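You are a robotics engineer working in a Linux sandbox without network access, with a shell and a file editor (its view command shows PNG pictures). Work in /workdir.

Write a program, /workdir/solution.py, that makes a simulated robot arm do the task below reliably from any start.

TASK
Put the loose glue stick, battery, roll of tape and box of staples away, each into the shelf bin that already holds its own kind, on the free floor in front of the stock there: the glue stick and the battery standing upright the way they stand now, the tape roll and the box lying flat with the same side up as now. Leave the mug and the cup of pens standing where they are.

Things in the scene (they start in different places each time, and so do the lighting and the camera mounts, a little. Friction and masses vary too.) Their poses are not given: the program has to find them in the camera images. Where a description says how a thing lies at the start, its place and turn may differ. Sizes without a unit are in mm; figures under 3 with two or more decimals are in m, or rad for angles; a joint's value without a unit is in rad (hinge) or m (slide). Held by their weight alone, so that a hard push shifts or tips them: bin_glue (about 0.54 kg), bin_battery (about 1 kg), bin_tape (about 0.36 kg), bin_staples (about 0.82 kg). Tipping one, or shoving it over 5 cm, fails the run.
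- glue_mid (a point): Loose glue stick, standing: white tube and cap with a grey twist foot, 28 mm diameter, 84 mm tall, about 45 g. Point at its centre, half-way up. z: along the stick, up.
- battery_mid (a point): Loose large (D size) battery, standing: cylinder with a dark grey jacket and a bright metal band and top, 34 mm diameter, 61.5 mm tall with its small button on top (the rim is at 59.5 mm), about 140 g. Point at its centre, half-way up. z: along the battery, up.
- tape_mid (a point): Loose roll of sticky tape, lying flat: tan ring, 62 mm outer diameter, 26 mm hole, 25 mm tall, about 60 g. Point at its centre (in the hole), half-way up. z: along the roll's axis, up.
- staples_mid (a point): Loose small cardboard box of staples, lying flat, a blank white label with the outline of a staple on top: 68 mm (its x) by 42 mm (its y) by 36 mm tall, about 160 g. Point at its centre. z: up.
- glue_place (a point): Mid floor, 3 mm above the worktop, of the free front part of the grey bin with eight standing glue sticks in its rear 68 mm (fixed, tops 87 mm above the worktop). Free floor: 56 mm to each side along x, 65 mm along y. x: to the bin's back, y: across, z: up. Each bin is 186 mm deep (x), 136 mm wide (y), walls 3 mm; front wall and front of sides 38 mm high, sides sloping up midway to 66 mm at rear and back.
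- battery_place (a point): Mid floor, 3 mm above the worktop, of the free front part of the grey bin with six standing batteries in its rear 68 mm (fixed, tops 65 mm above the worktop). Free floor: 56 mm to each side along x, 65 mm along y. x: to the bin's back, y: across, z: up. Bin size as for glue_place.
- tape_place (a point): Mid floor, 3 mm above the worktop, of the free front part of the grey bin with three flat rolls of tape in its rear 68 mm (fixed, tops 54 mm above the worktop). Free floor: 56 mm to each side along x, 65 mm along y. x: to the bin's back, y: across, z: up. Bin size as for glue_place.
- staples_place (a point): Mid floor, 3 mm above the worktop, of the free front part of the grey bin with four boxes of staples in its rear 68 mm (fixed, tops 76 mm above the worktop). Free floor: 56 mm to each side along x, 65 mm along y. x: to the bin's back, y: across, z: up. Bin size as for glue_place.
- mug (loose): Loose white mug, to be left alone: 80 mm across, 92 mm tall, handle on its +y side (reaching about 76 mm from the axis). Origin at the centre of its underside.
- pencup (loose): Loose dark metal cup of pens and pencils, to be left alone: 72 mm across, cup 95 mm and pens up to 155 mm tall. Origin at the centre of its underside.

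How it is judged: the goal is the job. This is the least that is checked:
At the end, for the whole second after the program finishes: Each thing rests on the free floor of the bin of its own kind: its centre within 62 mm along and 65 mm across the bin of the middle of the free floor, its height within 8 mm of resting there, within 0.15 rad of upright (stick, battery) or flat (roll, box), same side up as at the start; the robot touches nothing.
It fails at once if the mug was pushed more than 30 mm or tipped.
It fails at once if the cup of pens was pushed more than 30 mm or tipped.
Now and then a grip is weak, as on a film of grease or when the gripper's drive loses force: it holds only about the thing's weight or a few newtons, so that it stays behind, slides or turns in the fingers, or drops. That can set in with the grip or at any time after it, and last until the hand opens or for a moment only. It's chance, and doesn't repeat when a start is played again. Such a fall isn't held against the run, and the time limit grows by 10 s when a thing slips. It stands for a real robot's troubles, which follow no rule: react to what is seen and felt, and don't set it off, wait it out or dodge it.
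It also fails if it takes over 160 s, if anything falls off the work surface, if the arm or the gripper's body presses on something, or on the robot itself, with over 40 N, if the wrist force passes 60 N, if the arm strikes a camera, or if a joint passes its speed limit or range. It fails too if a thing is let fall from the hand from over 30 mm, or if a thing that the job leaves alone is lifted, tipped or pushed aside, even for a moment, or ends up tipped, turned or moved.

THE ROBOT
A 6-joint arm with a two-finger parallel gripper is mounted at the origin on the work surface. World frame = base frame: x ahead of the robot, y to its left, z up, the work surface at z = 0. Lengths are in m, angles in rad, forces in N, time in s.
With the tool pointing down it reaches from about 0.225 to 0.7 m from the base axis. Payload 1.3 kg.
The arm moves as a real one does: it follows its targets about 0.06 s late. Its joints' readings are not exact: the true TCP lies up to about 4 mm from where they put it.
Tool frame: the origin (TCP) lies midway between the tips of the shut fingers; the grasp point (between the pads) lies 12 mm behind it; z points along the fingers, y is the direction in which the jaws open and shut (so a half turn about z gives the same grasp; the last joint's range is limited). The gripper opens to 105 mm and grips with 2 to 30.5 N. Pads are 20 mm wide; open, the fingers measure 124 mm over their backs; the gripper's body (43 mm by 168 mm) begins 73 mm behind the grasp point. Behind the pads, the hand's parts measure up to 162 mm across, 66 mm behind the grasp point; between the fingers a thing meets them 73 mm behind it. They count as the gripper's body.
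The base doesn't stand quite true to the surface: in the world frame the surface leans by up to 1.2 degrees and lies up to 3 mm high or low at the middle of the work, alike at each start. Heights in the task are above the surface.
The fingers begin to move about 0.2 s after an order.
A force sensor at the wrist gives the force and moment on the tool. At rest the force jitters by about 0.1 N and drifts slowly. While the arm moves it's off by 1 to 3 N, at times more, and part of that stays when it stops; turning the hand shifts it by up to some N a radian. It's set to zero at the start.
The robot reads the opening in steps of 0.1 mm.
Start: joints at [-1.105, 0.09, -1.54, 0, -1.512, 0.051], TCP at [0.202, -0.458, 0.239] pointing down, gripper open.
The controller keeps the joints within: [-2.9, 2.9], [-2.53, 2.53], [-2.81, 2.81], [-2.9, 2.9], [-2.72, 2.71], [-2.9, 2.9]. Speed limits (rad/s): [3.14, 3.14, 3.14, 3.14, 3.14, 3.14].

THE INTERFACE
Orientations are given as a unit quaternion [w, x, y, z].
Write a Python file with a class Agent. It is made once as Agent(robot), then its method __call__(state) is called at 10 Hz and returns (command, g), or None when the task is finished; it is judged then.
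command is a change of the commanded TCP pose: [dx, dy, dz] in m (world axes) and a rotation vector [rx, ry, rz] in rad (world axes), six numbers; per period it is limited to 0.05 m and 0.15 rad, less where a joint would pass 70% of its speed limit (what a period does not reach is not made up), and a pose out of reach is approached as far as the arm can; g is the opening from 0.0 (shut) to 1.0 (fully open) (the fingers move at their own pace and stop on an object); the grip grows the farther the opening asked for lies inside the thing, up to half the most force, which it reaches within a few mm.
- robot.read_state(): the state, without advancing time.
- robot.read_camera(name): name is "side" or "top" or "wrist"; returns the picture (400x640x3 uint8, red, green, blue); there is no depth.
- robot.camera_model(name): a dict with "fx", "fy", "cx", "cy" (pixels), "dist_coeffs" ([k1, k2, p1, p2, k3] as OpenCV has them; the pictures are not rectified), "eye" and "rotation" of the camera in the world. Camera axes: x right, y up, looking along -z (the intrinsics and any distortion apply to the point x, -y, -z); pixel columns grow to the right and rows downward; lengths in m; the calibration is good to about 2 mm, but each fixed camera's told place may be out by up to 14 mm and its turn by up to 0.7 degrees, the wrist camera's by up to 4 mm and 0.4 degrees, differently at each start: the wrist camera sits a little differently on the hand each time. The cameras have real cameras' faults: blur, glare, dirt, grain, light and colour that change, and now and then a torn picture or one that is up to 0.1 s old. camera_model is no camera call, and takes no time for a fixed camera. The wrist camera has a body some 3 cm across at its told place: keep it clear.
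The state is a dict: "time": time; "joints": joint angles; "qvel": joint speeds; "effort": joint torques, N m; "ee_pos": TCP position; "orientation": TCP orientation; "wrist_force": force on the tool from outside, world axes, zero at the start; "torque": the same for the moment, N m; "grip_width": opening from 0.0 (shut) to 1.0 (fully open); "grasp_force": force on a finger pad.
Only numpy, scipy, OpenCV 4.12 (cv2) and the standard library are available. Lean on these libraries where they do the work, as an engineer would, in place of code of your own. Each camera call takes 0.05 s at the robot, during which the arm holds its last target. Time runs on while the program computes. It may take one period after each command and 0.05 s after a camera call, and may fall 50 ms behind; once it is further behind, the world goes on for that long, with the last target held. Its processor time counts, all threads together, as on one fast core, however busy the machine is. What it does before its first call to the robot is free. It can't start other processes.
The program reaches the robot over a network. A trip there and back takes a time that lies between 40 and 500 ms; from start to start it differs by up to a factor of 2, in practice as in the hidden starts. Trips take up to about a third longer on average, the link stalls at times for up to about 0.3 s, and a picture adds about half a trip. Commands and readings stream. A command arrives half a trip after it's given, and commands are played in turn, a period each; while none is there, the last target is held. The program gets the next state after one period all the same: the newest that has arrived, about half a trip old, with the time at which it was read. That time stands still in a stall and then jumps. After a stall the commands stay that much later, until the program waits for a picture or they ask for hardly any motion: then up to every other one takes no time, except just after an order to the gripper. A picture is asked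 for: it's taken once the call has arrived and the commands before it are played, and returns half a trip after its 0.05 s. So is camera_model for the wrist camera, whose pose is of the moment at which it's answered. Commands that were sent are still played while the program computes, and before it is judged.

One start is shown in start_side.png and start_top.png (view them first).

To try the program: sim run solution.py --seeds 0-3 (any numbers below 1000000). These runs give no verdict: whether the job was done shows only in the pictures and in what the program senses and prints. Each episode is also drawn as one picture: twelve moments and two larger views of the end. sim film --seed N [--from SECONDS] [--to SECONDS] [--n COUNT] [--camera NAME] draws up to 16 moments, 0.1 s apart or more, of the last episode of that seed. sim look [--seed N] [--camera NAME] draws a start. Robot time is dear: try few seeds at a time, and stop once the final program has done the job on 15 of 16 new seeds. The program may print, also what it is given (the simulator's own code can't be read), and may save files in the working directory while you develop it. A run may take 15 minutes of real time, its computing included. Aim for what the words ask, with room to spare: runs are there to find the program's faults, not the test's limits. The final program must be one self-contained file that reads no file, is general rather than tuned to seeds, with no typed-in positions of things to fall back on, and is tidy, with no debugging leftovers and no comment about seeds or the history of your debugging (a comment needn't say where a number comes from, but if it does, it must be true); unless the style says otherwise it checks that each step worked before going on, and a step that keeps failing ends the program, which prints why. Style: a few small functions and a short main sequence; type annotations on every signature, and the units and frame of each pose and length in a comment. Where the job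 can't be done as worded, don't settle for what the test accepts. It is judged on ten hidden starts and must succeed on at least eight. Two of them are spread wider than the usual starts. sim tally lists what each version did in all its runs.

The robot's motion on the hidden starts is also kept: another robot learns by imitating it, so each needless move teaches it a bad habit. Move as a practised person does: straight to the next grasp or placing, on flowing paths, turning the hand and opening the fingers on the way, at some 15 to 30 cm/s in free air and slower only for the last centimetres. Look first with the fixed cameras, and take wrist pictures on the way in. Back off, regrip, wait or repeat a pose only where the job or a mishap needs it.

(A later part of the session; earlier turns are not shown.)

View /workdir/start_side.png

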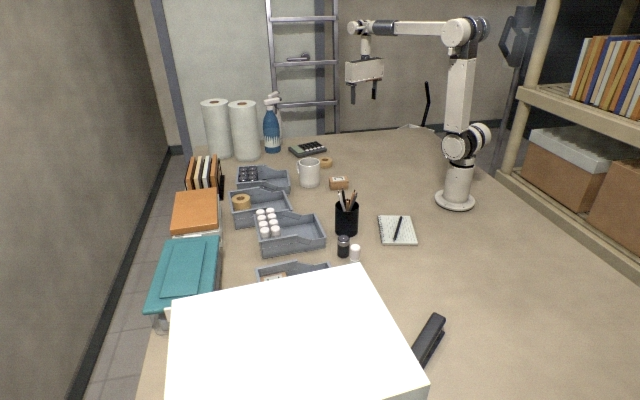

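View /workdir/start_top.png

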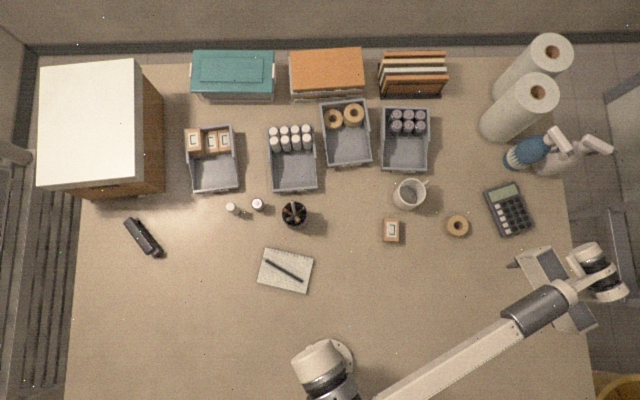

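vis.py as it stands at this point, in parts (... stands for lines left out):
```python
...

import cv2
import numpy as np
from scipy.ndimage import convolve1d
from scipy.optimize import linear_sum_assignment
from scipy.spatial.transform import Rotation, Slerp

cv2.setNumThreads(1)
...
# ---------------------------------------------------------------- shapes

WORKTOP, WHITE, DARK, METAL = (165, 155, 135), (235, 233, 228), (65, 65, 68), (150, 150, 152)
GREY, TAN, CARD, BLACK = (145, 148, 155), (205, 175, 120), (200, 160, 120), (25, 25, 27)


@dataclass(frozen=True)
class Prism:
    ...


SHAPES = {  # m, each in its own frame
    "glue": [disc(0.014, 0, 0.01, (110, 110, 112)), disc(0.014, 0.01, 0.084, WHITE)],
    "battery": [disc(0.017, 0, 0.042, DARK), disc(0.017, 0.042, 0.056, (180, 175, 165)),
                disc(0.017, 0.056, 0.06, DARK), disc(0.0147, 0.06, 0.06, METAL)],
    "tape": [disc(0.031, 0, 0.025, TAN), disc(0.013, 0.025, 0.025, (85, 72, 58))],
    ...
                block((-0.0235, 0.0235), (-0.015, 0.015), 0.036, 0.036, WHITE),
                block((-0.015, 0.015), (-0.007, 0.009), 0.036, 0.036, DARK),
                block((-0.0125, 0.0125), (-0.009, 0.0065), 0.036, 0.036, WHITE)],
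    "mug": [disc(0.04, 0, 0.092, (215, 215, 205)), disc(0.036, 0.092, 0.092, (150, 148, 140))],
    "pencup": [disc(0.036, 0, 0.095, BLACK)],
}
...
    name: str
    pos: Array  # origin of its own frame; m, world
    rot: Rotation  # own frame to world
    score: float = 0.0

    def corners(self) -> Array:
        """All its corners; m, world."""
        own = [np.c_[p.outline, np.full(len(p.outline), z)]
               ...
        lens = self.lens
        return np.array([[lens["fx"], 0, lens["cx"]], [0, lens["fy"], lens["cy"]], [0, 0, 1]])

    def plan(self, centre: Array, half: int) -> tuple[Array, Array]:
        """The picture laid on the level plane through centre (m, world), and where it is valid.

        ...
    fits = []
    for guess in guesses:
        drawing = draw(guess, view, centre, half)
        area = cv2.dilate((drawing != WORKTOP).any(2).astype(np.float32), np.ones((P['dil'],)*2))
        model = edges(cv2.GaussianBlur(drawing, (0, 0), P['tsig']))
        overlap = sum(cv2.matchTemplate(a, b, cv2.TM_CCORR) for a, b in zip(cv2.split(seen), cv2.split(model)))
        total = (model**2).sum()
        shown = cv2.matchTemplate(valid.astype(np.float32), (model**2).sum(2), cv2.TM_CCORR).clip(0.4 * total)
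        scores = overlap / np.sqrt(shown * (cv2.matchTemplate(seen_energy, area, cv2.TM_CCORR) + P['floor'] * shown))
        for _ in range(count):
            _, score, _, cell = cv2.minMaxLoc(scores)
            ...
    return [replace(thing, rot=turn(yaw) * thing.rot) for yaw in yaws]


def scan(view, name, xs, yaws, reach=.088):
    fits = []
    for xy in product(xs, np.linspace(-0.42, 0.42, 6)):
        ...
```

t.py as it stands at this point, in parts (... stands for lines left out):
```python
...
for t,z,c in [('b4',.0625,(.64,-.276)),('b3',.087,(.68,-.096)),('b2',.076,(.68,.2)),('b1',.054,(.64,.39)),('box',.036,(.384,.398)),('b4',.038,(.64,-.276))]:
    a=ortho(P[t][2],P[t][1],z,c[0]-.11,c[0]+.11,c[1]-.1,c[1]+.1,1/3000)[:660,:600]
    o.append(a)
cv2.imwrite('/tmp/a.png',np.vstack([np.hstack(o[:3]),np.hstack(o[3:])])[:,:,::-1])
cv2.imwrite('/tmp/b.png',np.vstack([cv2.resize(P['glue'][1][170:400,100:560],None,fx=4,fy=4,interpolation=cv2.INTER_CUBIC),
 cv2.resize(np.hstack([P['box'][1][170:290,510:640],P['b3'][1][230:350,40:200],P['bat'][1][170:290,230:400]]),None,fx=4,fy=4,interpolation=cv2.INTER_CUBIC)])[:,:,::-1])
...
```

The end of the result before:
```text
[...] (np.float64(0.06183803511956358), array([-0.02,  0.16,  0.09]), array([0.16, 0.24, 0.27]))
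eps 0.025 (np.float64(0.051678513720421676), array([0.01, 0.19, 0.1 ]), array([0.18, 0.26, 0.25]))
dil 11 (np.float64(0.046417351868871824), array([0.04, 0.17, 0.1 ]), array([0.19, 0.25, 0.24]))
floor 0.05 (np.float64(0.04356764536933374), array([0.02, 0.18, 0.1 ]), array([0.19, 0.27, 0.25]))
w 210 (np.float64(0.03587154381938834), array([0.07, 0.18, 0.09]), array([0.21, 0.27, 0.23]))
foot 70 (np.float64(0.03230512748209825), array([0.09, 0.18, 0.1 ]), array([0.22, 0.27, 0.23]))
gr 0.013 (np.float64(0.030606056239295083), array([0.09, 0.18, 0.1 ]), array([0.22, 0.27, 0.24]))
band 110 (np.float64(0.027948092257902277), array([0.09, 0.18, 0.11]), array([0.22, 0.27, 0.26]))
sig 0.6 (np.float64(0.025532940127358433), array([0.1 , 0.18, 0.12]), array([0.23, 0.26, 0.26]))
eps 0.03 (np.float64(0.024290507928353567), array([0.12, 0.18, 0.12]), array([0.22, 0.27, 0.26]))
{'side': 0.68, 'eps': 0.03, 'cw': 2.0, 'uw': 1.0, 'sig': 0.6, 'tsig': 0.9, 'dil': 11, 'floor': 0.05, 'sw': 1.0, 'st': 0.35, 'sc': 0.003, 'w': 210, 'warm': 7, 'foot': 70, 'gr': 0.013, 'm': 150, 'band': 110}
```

```bash
cd /workdir; python3 - <<'E'
s=open('vis.py').read()
s=s[:s.index("def scan(view")]
import re
s=re.sub(r"\nP=dict.*\n","\n\n",s)
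for a,b in [("P['side']","0.68"),("P['sig']","0.6"),("P['cw']","2"),("P['eps']","0.03"),("P['uw']*",""),("(P['dil'],)*2","(11, 11)"),("P['tsig']","0.9"),("P['floor']","0.1"),
 ('[disc(0.014, 0, 0.01, (110, 110, 112)), disc(0.014, 0.01, 0.084, WHITE)]','[disc(0.014, 0, 0.01, DARK), disc(0.014, 0.01, 0.084, PALE), disc(0.013, 0.084, 0.084, WHITE)]'),
 ('(180, 175, 165)','(120, 116, 108)'),
 ('[disc(0.04, 0, 0.092, (215, 215, 205)), disc(0.036, 0.092, 0.092, (150, 148, 140))]','[block((-0.005, 0.005), (0.04, 0.074), 0.05, 0.075, PALE),\n            disc(0.04, 0, 0.092, PALE), disc(0.036, 0.092, 0.092, (150, 148, 140))]'),
 ('(25, 25, 27)\n','(25, 25, 27)\nPALE = (210, 207, 203)\n'),
 ('Callable, ','')]:
    assert a in s,a; s=s.replace(a,b)
s+='''def scan(view: View, name: str, xs: Iterable[float], yaws: Sequence[float], reach: float) -> list[Thing]:
    """Fits of a shape across the arm's workspace, in rows at xs and reach to each side (m, world)."""
    tiles = product(xs, np.linspace(-0.42, 0.42, 6))
    fits = [fit for xy in tiles for fit in match(view, turned(Thing(name, on_worktop(xy), turn(0)), yaws), reach, 2)]
    return sorted(fits, key=lambda fit: -fit.score)


def in_bin(point: Array, shelf_bin: Thing, margin: float = 0.0) -> bool:
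    """Whether a point (m, world) lies over the bin or within margin (m) of it."""
    x, y, _ = shelf_bin.rot.inv().apply(point - shelf_bin.pos)
    return abs(x - 0.034) < 0.093 + margin and abs(y) < 0.068 + margin


def assign(table: list[list[Thing]]) -> Scene:
    """One fit from each row, no two from the same column, with the best total score."""
    rows, columns = linear_sum_assignment([[fit.score for fit in row] for row in table], maximize=True)
    return {table[i][j].name: table[i][j] for i, j in zip(rows, columns)}


def find_bins(top: View) -> Scene:
    """Find the four bins by their walls and tell them apart by their stock."""
    bins: list[Thing] = []
    for fit in scan(replace(top, cell=0.003), "bin", [0.58], np.linspace(-0.32, 0.32, 9), 0.13):
        if len(bins) < len(KINDS) and all(abs(fit.pos[1] - b.pos[1]) > 0.12 for b in bins):
            bins.append(fit)
    return assign([[match(top, turned(replace(b, name=f"bin_{kind}"), (-0.03, 0, 0.03)), 0.01)[0]
                    for b in bins] for kind in KINDS])


def find_loose(top: View, side: View, bins: Scene) -> Scene:
    """Find the things outside the bins in the top picture; the side picture adds its vote."""
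    yaws = {"glue": [0], "battery": [0], "tape": [0], "pencup": [0], "staples": ALL_ROUND[:12], "mug": ALL_ROUND[::3]}
    fits = [fit for name in yaws for fit in scan(top, name, (0.35, 0.53), yaws[name], 0.095)
            if not any(in_bin(fit.pos, b, 0.012) for b in bins.values())]
    for i, fit in enumerate(fits):
        if fit.name == "pencup":  # the pens' contrast tells it from a round shadow
            inside = top.plan(fit.pos + 0.095 * UP, 10)[0].mean(2) + 1
            fits[i] = replace(fit, score=fit.score + min(inside.std() / inside.mean(), 0.3) - 0.2)
    sites: list[list[Thing]] = []
    for fit in sorted(fits, key=lambda fit: -fit.score):
        site = next((s for s in sites if np.linalg.norm(s[0].pos - fit.pos) < 0.04), None)
        if site:
            site.append(fit)
        elif len(sites) < 30:
            sites.append([fit])
    table = [[next((fit for fit in site if fit.name == name), replace(site[0], name=name, score=0))
              for site in sites] for name in yaws]
    for row in table:
        for j in np.argsort([-fit.score for fit in row])[:3]:
            row[j] = replace(row[j], score=row[j].score + max(0, match(side, [row[j]], 0.05)[0].score - 0.35))
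    return assign(table)


def refine(view: View, thing: Thing, reach: float) -> Thing:
    """The best fit within reach (m) of where the thing is thought to be, and near its yaw."""
    if thing.name.startswith("bin"):
        return match(replace(view, cell=0.002), turned(thing, (0, -0.025, 0.025)), reach)[0]
    thing = match(view, [thing], reach)[0]
    if thing.name in ("staples", "mug"):
        for step in (0.2, 0.07, 0.025):
            thing = match(view, turned(thing, (0, -step, step)), 0.005)[0]
    return thing


def update(scene: Scene, view: View, seen: Thing) -> None:
    """Enter a close-up fit and refit its neighbours. What only the top camera saw moves along with it."""
    if not scene[seen.name].close_up:
        shift = seen.pos - scene[seen.name].pos
        scene.update({name: replace(t, pos=on_worktop(t.pos + shift)) for name, t in scene.items() if not t.close_up})
    for name, thing in scene.items():
        if name != seen.name and np.linalg.norm(thing.pos - seen.pos) < 0.17:
            fit = refine(replace(view, cell=0.0015), thing, 0.012)
            if fit.score > SEEN:
                scene[name] = replace(fit, close_up=True)
    scene[seen.name] = replace(seen, close_up=True)


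# ---------------------------------------------------------------- planning

@dataclass(frozen=True)
class Pose:
    """A pose of the tool."""
    pos: Array  # TCP; m, world
    rot: Rotation  # tool frame to world

    def raised(self, height: float) -> "Pose":
        """The same pose, height (m) further up."""
        return Pose(self.pos + height * UP, self.rot)


def pointing_down(yaw: float) -> Rotation:
    """The tool vertical, with its x axis (the camera's side) at the given yaw."""
    return turn(yaw) * Rotation.from_euler("x", np.pi)


def hand_boxes(opening: float) -> list[Array]:
    """Opposite corners of fingers, body and wrist camera at a jaw opening; m, tool frame."""
    fingers = [((-0.01, side * opening / 2, 0), (0.01, side * (opening / 2 + 0.01), -0.075)) for side in (-1, 1)]
    body, camera = ((-0.022, -0.084, -0.078), (0.022, 0.084, -0.16)), ((0.047, -0.016, -0.125), (0.087, 0.024, -0.16))
    return [np.array(box) for box in (*fingers, body, camera)]


def hand_points(opening: float, load: Thing | None = None) -> Array:
    """Points that fill the hand and the load it holds; all in m, tool frame."""
    points = [load.corners()] if load else []
    for a, b in hand_boxes(opening):
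        counts = np.ceil(abs(b - a) / (0.011, 0.008, 0.04)).astype(int) + 1
        points.append(np.array(list(product(*map(np.linspace, a, b, counts)))))
    return np.vstack(points)


class Obstacles:
    """Height maps of the scene, each grown one cell wider than the one before."""
    CELL = 0.002  # m
    ORIGIN = np.array([0.0, -0.75])  # corner of the maps; m, world

    def __init__(self, scene: Scene, without: str = "") -> None:
        things = [t for t in scene.values() if t.name != without] + [replace(scene["pencup"], name="pens")]
        bins = sorted((scene[f"bin_{kind}"] for kind in KINDS), key=lambda b: b.pos[1])
        self.maps = self.grow(things)
        # Whatever stands past the ends of the row of bins is not measured and may be tall.
        ends = [replace(b, name="beyond", pos=b.pos + b.rot.apply((0, side * 0.125, 0)))
                for b, side in ((bins[0], -1), (bins[-1], 1))]
        self.wary_maps = self.grow(things + ends)

    def grow(self, things: list[Thing]) -> Array:
        """Heights (m, world) by growth step, y cell and x cell."""
        solids = [t.solid(p) for t in things for p in SHAPES[t.name] if p.high > FLOOR]
        maps = [np.full((750, 450), -1, np.float32)]
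        for solid in sorted(solids, key=lambda s: s[:, 2].max()):
            cv2.fillConvexPoly(maps[0], cv2.convexHull(self.cells(solid)), solid[:, 2].max())
        for step in range(15):
            kernel = cv2.getStructuringElement((cv2.MORPH_CROSS, cv2.MORPH_RECT)[step % 2], (3, 3))
            maps.append(cv2.dilate(maps[-1], kernel) + np.float32(0.0012))
        return np.array(maps)

    def cells(self, points: Array) -> Array:
        """Map cells (x, y) of points given in m, world."""
        return np.rint((points[:, :2] - self.ORIGIN) / self.CELL).clip(0, (449, 749)).astype(np.int32)

    def room(self, pose: Pose, hand: Array) -> float:
        """The free gap (m, up to 0.024) around the hand's points (m, tool frame)."""
        points = pose.pos + pose.rot.apply(hand)
        x, y = self.cells(points).T
        return (self.wary_maps[1:13, y, x] < points[:, 2]).all(1).sum() * self.CELL

    def lift(self, pose: Pose, hand: Array) -> float:
        """How far (m) the pose must rise for the hand's points (m, tool frame) to be well clear."""
        points = pose.pos + pose.rot.apply(hand)
        x, y = self.cells(points).T
        return max(0.0, (self.maps[-1, y, x] - points[:, 2]).max())


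def awkwardness(pose: Pose, start: Rotation, room: float) -> float:
    """Cost of a pose: too little room (m), the turn from start, and nearing the last joint's limit."""
    twist = (pose.rot * pointing_down(np.arctan2(pose.pos[1], pose.pos[0])).inv()).magnitude()
    return 0.06 / (room + 0.002) + 0.5 * (pose.rot * start.inv()).magnitude() + 100 * (twist > 2.2)


def plan_grasp(thing: Thing, obstacles: Obstacles, start: Rotation) -> tuple[float, Pose, float]:
    """The best grasp: its cost, the tool's pose and the thing's width (m) between the pads."""
    width, tip_height = GRIPS[thing.name]
    options = [(pointing_down(yaw), width) for yaw in ALL_ROUND]
    if thing.name == "staples":
        options = [(thing.rot * pointing_down(i * np.pi / 2), (width, 0.068)[i % 2]) for i in range(4)]
    grasps = []
    for rot, across in options:
        pose = Pose(thing.pos + tip_height * UP, rot)
        cost = awkwardness(pose, start, obstacles.room(pose, hand_points(across + GRASP_SLACK)))
        grasps.append((cost + 0.7 * (rot * pointing_down(0).inv()).magnitude() + 2 * (across > width), pose, across))
    return min(grasps, key=lambda grasp: grasp[0])


def plan_release(load: Thing, width: float, shelf_bin: Thing, obstacles: Obstacles, start: Rotation) -> Pose:
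    """The tool pose that stands the load (posed in the tool frame, width in m) on the bin's free floor."""
    hand = hand_points(width + RELEASE_SLACK, load)
    yaws = ALL_ROUND[::6] if load.name == "staples" else ALL_ROUND
    rots = [shelf_bin.rot * turn(yaw) * load.rot.inv() for yaw in yaws]
    options = []
    for rot in (rot for rot in rots if (shelf_bin.rot.inv() * rot).apply((1, 0, 0))[0] > -0.1):
        for x, y in product((-0.012, -0.006, 0), np.linspace(-0.018, 0.018, 7)):  # m, bin frame
            pose = Pose(shelf_bin.pos + shelf_bin.rot.apply((x, y, FLOOR)) - rot.apply(load.pos), rot)
            options.append((awkwardness(pose, start, obstacles.room(pose, hand)) + 20 * np.hypot(x, y), pose))
    return min(options, key=lambda option: option[0])[1]


def plan_route(start: Pose, goal: Pose, obstacles: Obstacles, hand: Array) -> list[Pose]:
    """Waypoints from above start to above goal: the lowest arch along the straight line that is clear."""
    shares = np.linspace(0, 1, 31)
    ahead = pointing_down(0)  # turning by way of this keeps the last joint inside its range
    first, last = ((pose.rot * ahead.inv()).as_rotvec() for pose in (start, goal))
    line = [Pose(start.pos + s * (goal.pos - start.pos), Rotation.from_rotvec(first + s * (last - first)) * ahead)
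            for s in shares]
    lifts = np.array([obstacles.lift(pose, hand) for pose in line])
    lifts[0] = max(lifts[0], 0.065 - start.pos[2])
    outline = np.vstack([np.c_[shares, lifts], (0, -1), (1, -1)])
    arch = sorted(i for i in ConvexHull(outline).vertices if i < len(shares))
    return [pose.raised(lift) for pose, lift in zip(line, np.interp(shares, shares[arch], lifts[arch]))]


def next_kind(todo: list[str], scene: Scene, start: Pose) -> str:
    """The thing that is nearest and freest to grasp."""
    def cost(kind: str) -> float:
        grasp_cost, grasp, _ = plan_grasp(scene[kind], Obstacles(scene, kind), start.rot)
        return grasp_cost + 8 * np.linalg.norm(grasp.pos - start.pos)
    return min(todo, key=cost)


# ---------------------------------------------------------------- moving

class Mishap(Exception):
    """A step did not work."""


class Arm:
    """The robot, its newest state and its commanded pose. Moves yield one command per period."""

    def __init__(self, robot: Any) -> None:
        self.robot = robot
        self.lens = robot.camera_model("wrist")
        self.state = robot.read_state()
        self.target = self.measured()
        self.opening = STROKE  # commanded, m
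        to_tool = self.target.rot.inv()
        self.mount = Pose(to_tool.apply(self.lens["eye"] - self.target.pos),  # wrist camera; m, tool frame
                          to_tool * Rotation.from_quat(self.lens["rotation"], scalar_first=True))

    def measured(self) -> Pose:
        return Pose(np.array(self.state["ee_pos"]), Rotation.from_quat(self.state["orientation"], scalar_first=True))

    def width(self) -> float:
        """The measured jaw opening, m."""
        return self.state["grip_width"] * STROKE

    def fixed_view(self, name: str, shots: int, cell: float) -> View:
        """The median of some pictures from a fixed camera; cell in m."""
        lens = self.robot.camera_model(name)
        image = np.sort([self.robot.read_camera(name) for _ in range(shots)], axis=0)[shots // 2]
        return View(despeckle(image), lens, lens["eye"], Rotation.from_quat(lens["rotation"], scalar_first=True),
                    cell, np.ones(image.shape[:2], np.uint8))

    def wrist_view(self) -> View:
        """A wrist picture taken at rest, with the hand masked out."""
        for _ in range(4):
            image = self.robot.read_camera("wrist")
            self.state = self.robot.read_state()
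            tool = self.measured()
            if np.linalg.norm(tool.pos - self.target.pos) < 0.003:
                break
        else:
            self.target = tool  # the target was out of reach
        view = View(cv2.GaussianBlur(despeckle(image), (0, 0), 0.8), self.lens, tool.pos + tool.rot.apply(self.mount.pos),
                    tool.rot * self.mount.rot, 0.001, np.ones(image.shape[:2], np.uint8))
        view.clear[HAND_ROW:] = 0
        for box in hand_boxes(self.width())[:2]:
            view = view.hiding(tool.pos + tool.rot.apply(list(product(*box.T))))
        return view

    def command(self, pose: Pose) -> Command:
        """The command that moves the target to the pose."""
        step = np.r_[pose.pos - self.target.pos, (pose.rot * self.target.rot.inv()).as_rotvec()]
        self.target = pose
        return step, self.opening / STROKE

    def glide(self, legs: Sequence[tuple[Pose, float]]) -> Steps:
        """Flow through waypoints, each leg at its speed (m/s), with corners and ends smoothed."""
        poses = [self.target] + [pose for pose, _ in legs]
        times = np.cumsum([0] + [max(np.linalg.norm(b.pos - a.pos) / speed, (b.rot * a.rot.inv()).magnitude() / TURN_SPEED, 1e-4)
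                                 for a, (b, speed) in zip(poses, legs)])
        ticks = np.linspace(0, times[-1], int(times[-1] / PERIOD) + 2)
        path = np.c_[make_interp_spline(times, [p.pos for p in poses], k=1)(ticks), ticks]
        path = convolve1d(np.pad(path, ((2, 2), (0, 0)), "edge"), np.array([1, 3, 4, 3, 1]) / 12, axis=0, mode="nearest")
        rotation_at = Slerp(times, Rotation.concatenate([p.rot for p in poses]))
        for row in path[1:]:
            yield self.command(Pose(row[:3], rotation_at(min(row[3], times[-1]))))

    def travel(self, goal: Pose, obstacles: Obstacles, opening: float, load: Thing | None = None) -> Steps:
        """Arch over the obstacles to the goal, or as near above it as is clear, taking the opening (m) on the way."""
        route = plan_route(self.target, goal, obstacles, np.vstack([hand_points(self.width(), load), hand_points(opening)]))
        for command in self.glide([(route[0], NEAR_SPEED)] + [(pose, FREE_SPEED) for pose in route[1:]]):
            if self.target.pos[2] > route[0].pos[2] - 0.02:
                self.opening = opening
            yield command
            if load:
                self.check_grip()
        self.opening = opening
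        yield self.command(self.target)

    def descend(self, goal: Pose, straight: float) -> Steps:
        """Come down on the goal, vertically for the last straight (m) and slowly at the very end."""
        straight = np.clip(self.target.pos[2] - goal.pos[2] - 0.005, 0.01, max(straight, 0.01))
        force = self.state["wrist_force"]
        for command in self.glide([(goal.raised(straight), NEAR_SPEED * 0.7), (goal.raised(0.01), NEAR_SPEED), (goal, LAST_SPEED)]):
            yield command
            if np.linalg.norm(self.state["wrist_force"] - force) > BUMP:
                return

    def check_grip(self) -> None:
        if self.state["grasp_force"] < 0.1 and self.width() < self.opening + SQUEEZE / 2:
            raise Mishap("it slipped out of the fingers")

    def set_jaws(self, opening: float) -> Steps:
        """Order an opening (m) and wait until the fingers are there or have closed firmly on something."""
        closing, self.opening = opening < self.opening, opening
        for _ in range(20):
            yield self.command(self.target)
            if abs(self.width() - opening) < 0.003 or closing and self.state["grasp_force"] > FIRM:
                return


# ---------------------------------------------------------------- the job

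def sight(arm: Arm, thing: Thing, reach: float) -> tuple[View, Thing]:
    """Find the thing in a wrist picture, within reach (m) of where it is thought to be."""
    for _ in range(3):
        view = arm.wrist_view()
        fit = refine(view, thing, reach)
        if fit.score > SEEN:
            return view, fit
    raise Mishap(f"the wrist camera does not see {thing.name} where it should be")


def pick(arm: Arm, scene: Scene, kind: str) -> Generator[Command, None, Thing]:
    """Go to the thing, look, and grip it. Returns its pose in the tool frame."""
    _, grasp, width = plan_grasp(scene[kind], Obstacles(scene, kind), arm.target.rot)
    stick_up = scene[kind].corners()[:, 2].max() - grasp.pos[2]  # m above the fingertips
    yield from arm.travel(grasp.raised(max(stick_up + 0.04, 0.08)), Obstacles(scene), width + GRASP_SLACK)
    update(scene, *sight(arm, scene[kind], 0.05))
    obstacles = Obstacles(scene, kind)
    _, grasp, width = plan_grasp(scene[kind], obstacles, arm.target.rot)
    arm.opening = width + GRASP_SLACK
    yield from arm.descend(grasp, max(stick_up + 0.025, obstacles.lift(grasp, hand_points(arm.opening))))
    yield from arm.set_jaws(width - SQUEEZE)
    if abs(arm.width() - width) > 0.005 or arm.state["grasp_force"] < FIRM:
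        raise Mishap("the fingers did not close firmly on it")
    to_tool = arm.target.rot.inv()
    return Thing(kind, to_tool.apply(scene[kind].pos - arm.target.pos), to_tool * scene[kind].rot)


def place(arm: Arm, scene: Scene, load: Thing) -> Steps:
    """Carry the load (posed in the tool frame) to its bin, set it down and see that it stands there."""
    width, home = arm.width(), f"bin_{load.name}"
    del scene[load.name]
    obstacles = Obstacles(scene)
    release = plan_release(load, width, scene[home], obstacles, arm.target.rot)
    yield from arm.travel(release.raised(0.07), obstacles, arm.opening, load)
    update(scene, *sight(arm, scene[home], 0.04))
    release = plan_release(load, width, scene[home], Obstacles(scene), arm.target.rot)
    yield from arm.descend(release, 0.06)
    arm.check_grip()
    yield from arm.set_jaws(width + RELEASE_SLACK)
    put = Thing(load.name, release.pos + release.rot.apply(load.pos), release.rot * load.rot, close_up=True)
    scene[load.name] = sight(arm, put, 0.012)[1]


def tidy_up(arm: Arm) -> Steps:
    """The main sequence."""
    top, side = arm.fixed_view("top", 3, 0.002), arm.fixed_view("side", 1, 0.003)
    scene = find_bins(top)
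    scene |= find_loose(top, side, scene)
    todo = list(KINDS)
    while todo:
        kind = next_kind(todo, scene, arm.target)
        try:
            load = yield from pick(arm, scene, kind)
            yield from place(arm, scene, load)
            print(f"{kind}: put away at {arm.state['time']:.1f} s")
        except Mishap as mishap:
            print(f"{kind}: {mishap} at {arm.state['time']:.1f} s")
            arm.wrist_view(); arm.wrist_view(); arm.fixed_view("top", 1, 0.002)
        todo.remove(kind)
    yield from arm.travel(arm.target, Obstacles(scene), arm.opening)


class Agent:
    """Plays the main sequence, one command per call."""

    def __init__(self, robot: Any) -> None:
        self.arm = Arm(robot)
        self.steps = tidy_up(self.arm)

    def __call__(self, state: dict[str, Any]) -> Command | None:
        self.arm.state = state
        return next(self.steps, None)
'''
def rep(a,b):
    global s
    assert a in s,a; s=s.replace(a,b)
rep('from scipy.ndimage','from scipy.interpolate import make_interp_spline\nfrom scipy.ndimage')
rep('from scipy.spatial.transform','from scipy.spatial import ConvexHull\nfrom scipy.spatial.transform')
rep('red, green, blue\n\n','''red, green, blue
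Command = tuple[Array, float]  # TCP step (m and rad, world axes), opening (0 to 1)
Steps = Generator[Command, None, None]
Scene = dict[str, "Thing"]

PERIOD = 0.1  # s
FREE_SPEED, NEAR_SPEED, LAST_SPEED = 0.28, 0.17, 0.05  # m/s
TURN_SPEED = 1.2  # rad/s
STROKE = 0.105  # full jaw opening, m
GRASP_SLACK, RELEASE_SLACK = 0.02, 0.012  # jaw opening beyond a thing's width, m
SQUEEZE = 0.012  # how far inside a thing's width the jaws are ordered, m
FIRM, BUMP = 8.0, 8.0  # pad force of a good grip, wrist force of a collision; N
FLOOR = 0.003  # a bin's floor above the worktop, m
SEEN = 0.2  # least match score that counts as a sighting
HAND_ROW = 365  # the gripper's body fills the wrist picture from about this pixel row down
UP = np.array([0.0, 0.0, 1.0])
ALL_ROUND = np.arange(-12, 12) * np.pi / 12  # yaws, rad
GRIPS = {  # width between the pads, and height of the fingertips above the thing's underside; m
    "glue": (0.028, 0.032), "battery": (0.034, 0.022), "tape": (0.062, 0.007), "staples": (0.042, 0.009),
}

''')
i=s.index('    def corners');j=s.index('def turn(')
s=s[:i]+'''    def solid(self, part: Prism) -> Array:
        """The corners of one of its parts; m, world."""
        heights = np.repeat((part.low, part.high), len(part.outline))
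        return self.pos + self.rot.apply(np.c_[np.tile(part.outline, (2, 1)), heights])

    def corners(self) -> Array:
        """All its corners; m, world."""
        return np.vstack([self.solid(part) for part in SHAPES[self.name]])


'''+s[j:]
rep('    score: float = 0.0\n','    score: float = 0.0\n    close_up: bool = False  # whether the wrist camera has placed it\n')
rep('    def plan(self','''    def hiding(self, points: Array) -> "View":
        """This view without the part that the convex solid with these corners (m, world) covers."""
        hull, clear = cv2.convexHull(np.rint(self.pixels(points)).astype(np.int32)), self.clear.copy()
        cv2.fillConvexPoly(clear, hull, 0)
        return replace(self, clear=cv2.polylines(clear, [hull], True, 0, 14))

    def plan(self''')
rep('''BLACK)],
''','''BLACK)],
    "pens": [disc(0.042, 0, 0.157, BLACK)],
    "beyond": [block((-0.059, 0.127), (-0.03, 0.03), 0, 0.3, BLACK)],
''')
open('solution.py','w').write(s)
E
cat > logtail.py <<'E'

import pickle as _pk, time as _t
_L=dict(steps=[],views=[],fits=[])
def _wrap():
    global refine
    wv,fv,rf,call=Arm.wrist_view,Arm.fixed_view,sight,Agent.__call__
    def dv(v,a,n): _L['views'].append((n,dict(a.state),dict(vars(v))))
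    def w(a,*k): v=wv(a,*k);dv(v,a,'wrist');return v
    def f(a,n,*k): v=fv(a,n,*k);dv(v,a,n);return v
    def r(a,t,*k):
        try: v,o=rf(a,t,*k)
        except Mishap: _L['fits'].append((len(_L['views'])-1,vars(t),None)); raise
        _L['fits'].append((len(_L['views'])-1,vars(t),vars(o)))
        print('  %.1f %s score %.2f shift'%(a.state['time'],o.name,o.score),((o.pos-t.pos)*1e3).round(0),'turn %.2f'%(o.rot*t.rot.inv()).magnitude(),'view',len(_L['views'])-1);return v,o
    def c(s,st):
        o=None
        try:
            t=_t.process_time();o=call(s,st);_L['steps'].append((st,s.arm.target.pos,s.arm.opening,_t.process_time()-t));return o
        finally:
            if o is None:
                n='%05d'%int(abs(_L['views'][0][2]['eye'].sum())*1e7%1e5);print('log',n);_pk.dump(_L,open('/workdir/data/run%s.pkl'%n,'wb'))
    Arm.wrist_view,Arm.fixed_view,Agent.__call__=w,f,c;globals()['sight']=r
_wrap()
E
cat solution.py logtail.py > devrun.py; sim run devrun.py --seeds 0-1
```

```text
seed 0: ran (41.85 s, 4.3 s of it while the program computed)
  peaks (forces smoothed over 0.04 s; joint_speed as a share of its limit): {'wrist_N': 2.55, 'joint_speed': 0.36}
  printed:
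      6.8 tape score 0.69 shift [-9. -3.  0.] turn 0.00 view 2
      10.9 bin_tape score 0.47 shift [-4.  2.  0.] turn 0.00 view 3
      12.9 tape score 0.42 shift [ 0. -1.  0.] turn 0.00 view 4
    tape: put away at 12.9 s
      15.1 staples score 0.75 shift [ 0. -3.  0.] turn 0.13 view 5
      19.1 bin_staples score 0.47 shift [2. 2. 0.] turn 0.00 view 6
      21.2 staples score 0.62 shift [0. 0. 0.] turn 0.00 view 7
    staples: put away at 21.2 s
      23.2 battery score 0.63 shift [0. 1. 0.] turn 0.00 view 8
      27.7 bin_battery score 0.48 shift [ 4. -2.  0.] turn 0.02 view 9
      29.9 battery score 0.44 shift [0. 0. 0.] turn 0.00 view 10
    battery: put away at 29.9 s
      33.2 glue score 0.52 shift [-1.  0.  0.] turn 0.00 view 11
      37.5 bin_glue score 0.46 shift [-2. -2.  0.] turn 0.00 view 12
      39.4 glue score 0.35 shift [0. 0. 0.] turn 0.00 view 13
    glue: put away at 39.4 s
    log 87528
seed 1: ran (37.68 s, 4.42 s of it while the program computed)
  peaks (forces smoothed over 0.04 s; joint_speed as a share of its limit): {'wrist_N': 2.61, 'joint_speed': 0.42}
  printed:
      5.7 glue score 0.47 shift [ 11. -17.   0.] turn 0.00 view 2
      10.3 bin_glue score 0.50 shift [4. 0. 0.] turn 0.02 view 3
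      12.0 glue score 0.37 shift [0. 2. 0.] turn 0.00 view 4
    glue: put away at 12.0 s
      14.1 battery score 0.63 shift [-2.  3.  0.] turn 0.00 view 5
      17.7 bin_battery score 0.53 shift [-2. -4.  0.] turn 0.00 view 6
      19.4 battery score 0.41 shift [-4.  2.  0.] turn 0.00 view 7
    battery: put away at 19.4 s
      21.3 tape score 0.68 shift [-1.  0.  0.] turn 0.00 view 8
      25.6 bin_tape score 0.45 shift [ 4. -2.  0.] turn 0.03 view 9
      27.7 tape score 0.64 shift [2. 3. 0.] turn 0.00 view 10
    tape: put away at 27.7 s
      29.4 staples score 0.81 shift [0. 3. 0.] turn 0.07 view 11
      33.4 bin_staples score 0.59 shift [ 6. -4.  0.] turn 0.00 view 12
      35.2 staples score 0.69 shift [ 4. -1.  0.] turn 0.03 view 13
    staples: put away at 35.2 s
    log 97412
seed 0 drawn, picture: /workdir/pics/film_5_0.png
seed 1 drawn, picture: /workdir/pics/film_5_1.png
2 run
```

View /workdir/pics/film_5_0.png

```bash
cd /workdir; cat > show.py <<'E'
import sys,pickle
from solution import *
L=pickle.load(open(f'data/run{sys.argv[1]}.pkl','rb'))
ims=[]
for i,(n,st,v) in enumerate(L['views']):
    v=View(**v);im=v.image.copy();im[v.clear==0]=im[v.clear==0]//2+np.uint8((0,0,60))
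    for j,g,o in L['fits']:
        if j==i:
            t=Thing(**(o or g))
            for p in SHAPES[t.name][:13]:
                if t.name.startswith('bin') and p.low!=p.high: continue
                cv2.polylines(im,[cv2.convexHull(np.rint(v.pixels(t.solid(p))).astype(np.int32))],True,(0,255,0) if o else (255,0,0))
    cv2.putText(im,'%d %.1f'%(i,st['time']),(5,30),0,1,(255,0,0),2);ims.append(cv2.resize(im,(480,300),interpolation=cv2.INTER_AREA))
ims+=[ims[0]*0]*(-len(ims)%4)
cv2.imwrite('/tmp/a.png',np.vstack([np.hstack(ims[i:i+4]) for i in range(0,len(ims),4)])[:,:,::-1])
if len(sys.argv)>2:
  for st,p,g,c in L['steps']:
    if float(sys.argv[2])<=st['time']<=float(sys.argv[3]): print('%.2f'%st['time'],(st['ee_pos']*1e3).round(),(p*1e3).round(),st['wrist_force'].round(1),'w %.1f/%.1f F %.1f cpu %.2f'%(st['grip_width']*105,g*1e3,st['grasp_force'],c))
E
python3 show.py 87528 12.5 21.5
```

View /tmp/a.png

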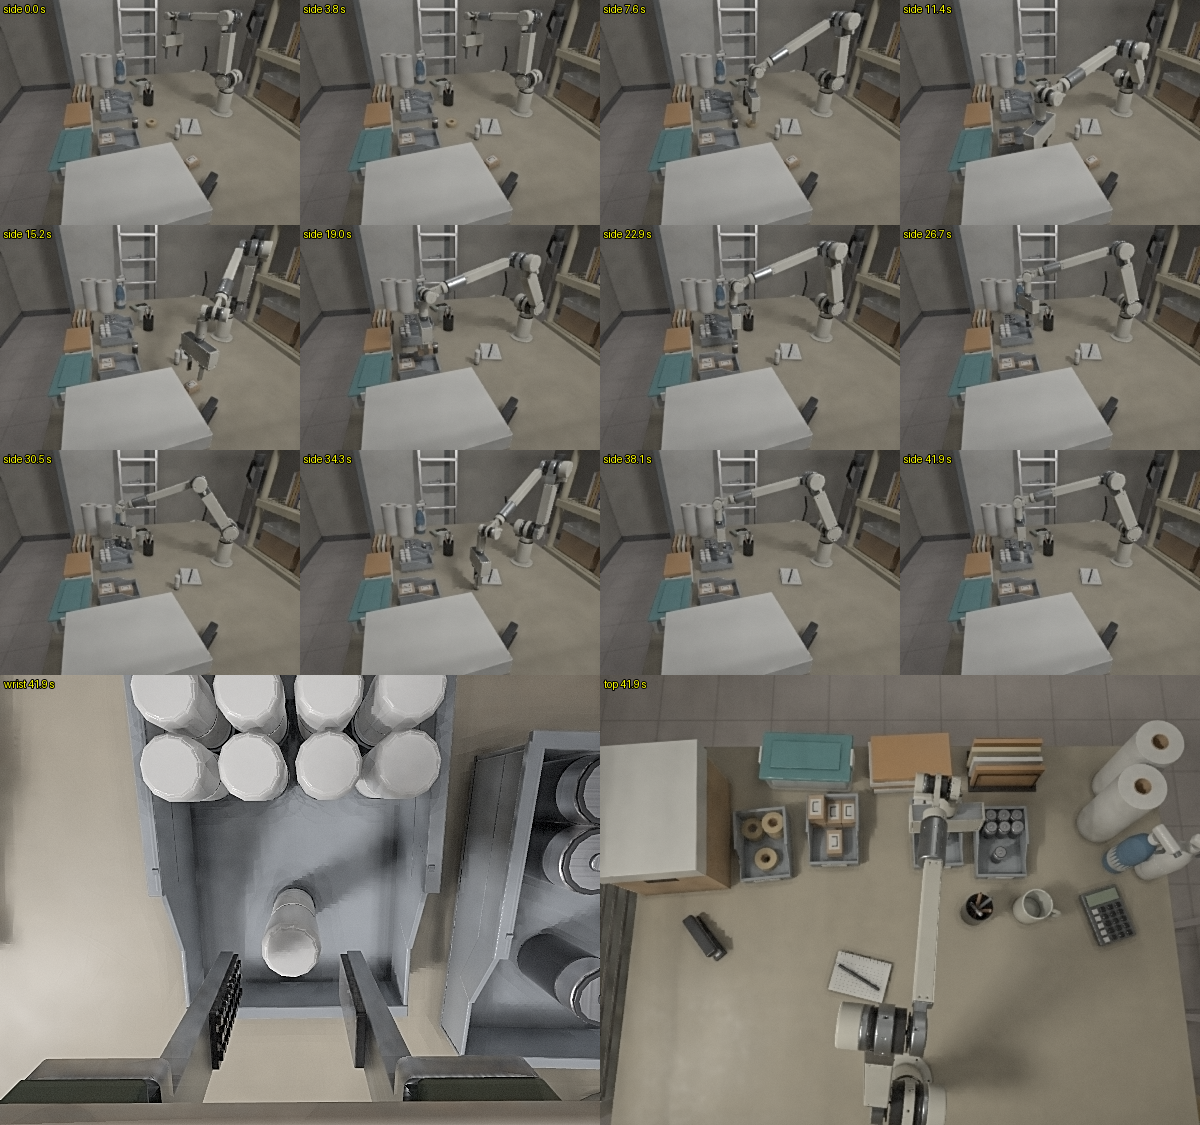

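```text
12.53 [591. 386.   9.] [591. 386.   9.] [-0.3  0.4  0.1] w 69.6/74.6 F 0.0 cpu 0.00
12.62 [591. 386.   9.] [591. 386.  10.] [-0.3  0.3  0.1] w 73.9/74.6 F 0.0 cpu 0.18
13.12 [591. 386.   9.] [591. 386.  15.] [-0.2  0.1  0.1] w 74.5/74.6 F 0.0 cpu 0.00
13.22 [591. 386.   9.] [591. 386.  26.] [-0.3  0.1  0.1] w 74.5/74.6 F 0.0 cpu 0.00
13.32 [590. 385.   9.] [591. 386.  40.] [-0.3 -0.1  0.1] w 74.5/74.6 F 0.0 cpu 0.00
13.43 [588. 384.  11.] [590. 386.  56.] [-0.9  0.2 -0.7] w 74.5/74.6 F 0.0 cpu 0.00
13.53 [588. 384.  23.] [586. 386.  69.] [-0.7  0.9 -1.4] w 74.5/62.0 F 0.0 cpu 0.00
13.62 [590. 385.  39.] [574. 387.  78.] [-0.9  0.1 -0.9] w 74.5/62.0 F 0.0 cpu 0.00
13.72 [590. 386.  56.] [554. 388.  83.] [-0.2  0.7 -0.2] w 74.5/62.0 F 0.0 cpu 0.00
13.83 [586. 387.  74.] [530. 389.  84.] [-0.2 -0.5  0.6] w 74.5/62.0 F 0.0 cpu 0.00
13.93 [573. 388.  83.] [504. 390.  85.] [-0.5 -0.6  0.3] w 74.5/62.0 F 0.0 cpu 0.00
14.03 [554. 389.  86.] [477. 392.  86.] [-1.  -0.5  0.4] w 67.3/62.0 F 0.0 cpu 0.00
14.11 [533. 390.  87.] [451. 393.  86.] [-0.1  0.1  0.8] w 62.9/62.0 F 0.0 cpu 0.00
14.23 [500. 392.  88.] [425. 394.  87.] [-0.9 -0.  -0.6] w 62.0/62.0 F 0.0 cpu 0.00
14.33 [474. 393.  89.] [401. 396.  88.] [-0.5  0.   0.7] w 62.0/62.0 F 0.0 cpu 0.00
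14.43 [448. 394.  90.] [384. 396.  88.] [-0.7  0.4 -1.2] w 62.0/62.0 F 0.0 cpu 0.00
14.53 [424. 396.  90.] [375. 397.  88.] [-0.4  0.2  0.5] w 62.0/62.0 F 0.0 cpu 0.00
14.61 [404. 397.  91.] [373. 397.  88.] [-1.1 -0.7  0.4] w 62.0/62.0 F 0.0 cpu 0.00
14.72 [384. 398.  92.] [373. 397.  88.] [-1.5 -1.1  0.2] w 62.0/62.0 F 0.0 cpu 0.00
14.83 [376. 398.  92.] [373. 397.  87.] [-1.5 -0.2 -0.2] w 62.0/62.0 F 0.0 cpu 0.14
15.26 [373. 397.  90.] [373. 396.  84.] [-0.8 -0.3  0.1] w 62.0/62.0 F 0.0 cpu 0.00
15.39 [373. 397.  89.] [373. 396.  76.] [-0.6 -0.5  0.1] w 62.0/62.0 F 0.0 cpu 0.00
15.48 [373. 397.  89.] [373. 395.  64.] [-1.  -0.2  0.5] w 62.0/62.0 F 0.0 cpu 0.00
15.58 [373. 397.  86.] [373. 394.  50.] [-0.5 -0.8  0.6] w 62.0/62.0 F 0.0 cpu 0.00
15.70 [373. 397.  77.] [373. 394.  35.] [-0.6 -0.2  0.8] w 62.0/62.0 F 0.0 cpu 0.00
15.79 [373. 396.  67.] [373. 394.  23.] [-0.2 -0.2  0.1] w 62.0/62.0 F 0.0 cpu 0.00
15.90 [373. 396.  52.] [373. 394.  15.] [-0.4 -0.2 -0.1] w 62.0/62.0 F 0.0 cpu 0.00
15.99 [373. 395.  37.] [373. 394.  10.] [-1.2 -0.4  0.2] w 62.0/62.0 F 0.0 cpu 0.00
16.09 [372. 394.  24.] [373. 394.   9.] [-0.4 -0.  -0.3] w 62.0/62.0 F 0.0 cpu 0.00
16.19 [372. 394.  15.] [373. 394.   8.] [-0.3 -0.5 -0.6] w 62.0/62.0 F 0.0 cpu 0.00
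16.30 [373. 394.  10.] [373. 394.   8.] [-0.7 -0.7 -0.3] w 62.0/30.0 F 0.0 cpu 0.00
16.39 [373. 394.   9.] [373. 394.   8.] [-1.1 -0.6  0. ] w 62.0/30.0 F 0.0 cpu 0.00
16.50 [373. 394.   9.] [373. 394.   8.] [-0.7 -0.3 -0.1] w 62.0/30.0 F 0.0 cpu 0.00
16.60 [373. 394.   9.] [373. 394.   8.] [-0.7 -0.4  0. ] w 62.0/30.0 F 0.0 cpu 0.00
16.68 [373. 394.   9.] [373. 394.   8.] [-0.7 -0.3  0. ] w 59.4/30.0 F 0.0 cpu 0.00
16.78 [373. 394.   9.] [373. 394.  10.] [-0.4 -0.8 -0.5] w 41.9/30.0 F 15.2 cpu 0.04
16.88 [373. 394.   9.] [373. 394.  15.] [-0.7 -0.3  0.2] w 41.9/30.0 F 15.2 cpu 0.00
16.99 [373. 394.   9.] [373. 394.  26.] [-0.8 -0.3  0.2] w 41.9/30.0 F 15.2 cpu 0.00
17.10 [373. 394.   9.] [374. 393.  40.] [-0.2 -0.   0. ] w 41.9/30.0 F 15.2 cpu 0.00
17.19 [371. 392.  10.] [378. 390.  54.] [-0.5 -0.4 -2.3] w 41.9/30.0 F 15.2 cpu 0.00
17.30 [370. 390.  20.] [388. 382.  63.] [-1.8 -0.2 -2.2] w 41.9/30.0 F 15.2 cpu 0.00
17.40 [372. 391.  37.] [405. 369.  69.] [-1.7  0.  -1.6] w 41.9/30.0 F 15.2 cpu 0.00
17.48 [377. 390.  51.] [425. 354.  72.] [-1.   0.6 -1.7] w 41.9/30.0 F 15.2 cpu 0.00
17.59 [388. 383.  63.] [445. 337.  75.] [-2.   0.8 -1.4] w 41.9/30.0 F 15.2 cpu 0.00
17.68 [401. 372.  69.] [466. 321.  78.] [-2.   1.1 -1.6] w 41.9/30.0 F 15.2 cpu 0.00
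17.78 [422. 356.  76.] [487. 305.  81.] [-1.4 -0.3 -0.8] w 41.9/30.0 F 15.2 cpu 0.00
17.88 [443. 340.  80.] [508. 289.  84.] [-0.2  0.4 -1.3] w 41.9/30.0 F 15.2 cpu 0.00
18.00 [468. 321.  83.] [528. 272.  87.] [-1.8  0.4 -1.9] w 41.9/30.0 F 15.2 cpu 0.00
18.07 [481. 310.  85.] [549. 256.  90.] [-1.   0.7 -1.3] w 41.9/30.0 F 15.2 cpu 0.00
18.16 [500. 295.  88.] [570. 240.  93.] [-1.3 -0.4 -2.2] w 41.9/30.0 F 15.2 cpu 0.00
18.30 [530. 272.  92.] [591. 224.  96.] [-0.2 -0.4 -1. ] w 41.9/30.0 F 15.2 cpu 0.00
18.38 [545. 259.  95.] [610. 209.  99.] [ 0.   0.4 -0.1] w 41.9/30.0 F 15.2 cpu 0.00
18.49 [569. 240.  98.] [623. 198. 101.] [-1.  -0.2 -1.4] w 41.9/30.0 F 15.2 cpu 0.00
18.58 [588. 225. 101.] [630. 192. 102.] [-1.2  0.3 -1.1] w 41.9/30.0 F 15.2 cpu 0.00
18.68 [606. 211. 104.] [632. 191. 102.] [ 0.1 -0.4 -1.2] w 41.9/30.0 F 15.2 cpu 0.00
18.80 [625. 197. 106.] [632. 191. 102.] [-0.   0.1 -0.6] w 41.9/30.0 F 15.2 cpu 0.00
18.86 [629. 193. 107.] [632. 191. 101.] [-0.4  0.3 -1.3] w 41.9/30.0 F 15.2 cpu 0.12
19.35 [632. 190. 102.] [632. 191.  97.] [-0.8 -0.2 -1.6] w 41.9/30.0 F 15.2 cpu 0.00
19.44 [632. 190. 102.] [633. 192.  90.] [-0.8 -0.1 -1.4] w 41.9/30.0 F 15.2 cpu 0.00
19.55 [632. 190. 101.] [633. 192.  79.] [-0.6 -0.1 -1.2] w 41.9/30.0 F 15.2 cpu 0.00
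19.65 [634. 192.  98.] [634. 193.  66.] [-0.6  0.3 -0.4] w 41.9/30.0 F 15.2 cpu 0.00
19.74 [635. 192.  91.] [634. 193.  51.] [-1.1 -0.1 -0.6] w 41.9/30.0 F 15.2 cpu 0.00
19.84 [634. 193.  79.] [634. 193.  37.] [-1.5 -0.7 -1.5] w 41.9/30.0 F 15.2 cpu 0.00
19.96 [634. 193.  64.] [634. 193.  25.] [-0.6 -0.4 -0.5] w 41.9/30.0 F 15.2 cpu 0.00
20.02 [634. 193.  55.] [634. 193.  18.] [-0.8 -0.  -1.9] w 41.9/30.0 F 15.2 cpu 0.00
20.15 [634. 193.  35.] [634. 193.  14.] [-0.5 -0.9 -1.1] w 41.9/30.0 F 15.2 cpu 0.00
20.23 [633. 193.  26.] [634. 193.  12.] [-1.3 -0.4 -2.2] w 41.9/30.0 F 15.2 cpu 0.00
20.32 [634. 193.  19.] [634. 193.  12.] [-0.2 -0.  -1.3] w 41.9/30.0 F 15.2 cpu 0.00
20.44 [634. 193.  14.] [634. 193.  12.] [-0.4  0.1 -1.3] w 41.9/53.9 F 15.2 cpu 0.00
20.53 [634. 193.  13.] [634. 193.  12.] [-0.4 -0.2 -1.3] w 41.9/53.9 F 15.2 cpu 0.00
20.65 [634. 193.  12.] [634. 193.  12.] [-0.4 -0.1 -1.2] w 41.9/53.9 F 15.2 cpu 0.00
20.76 [634. 193.  12.] [634. 193.  12.] [-0.4 -0.1 -1.2] w 41.9/53.9 F 15.2 cpu 0.00
20.86 [634. 193.  13.] [634. 193.  12.] [-0.4 -0.3  0.1] w 48.9/53.9 F 0.0 cpu 0.00
20.94 [634. 193.  13.] [634. 193.  13.] [-0.7 -0.3 -0.2] w 53.0/53.9 F 0.0 cpu 0.25
21.48 [634. 193.  12.] [634. 193.  19.] [-0.7  0.1 -0. ] w 53.9/53.9 F 0.0 cpu 0.00
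```

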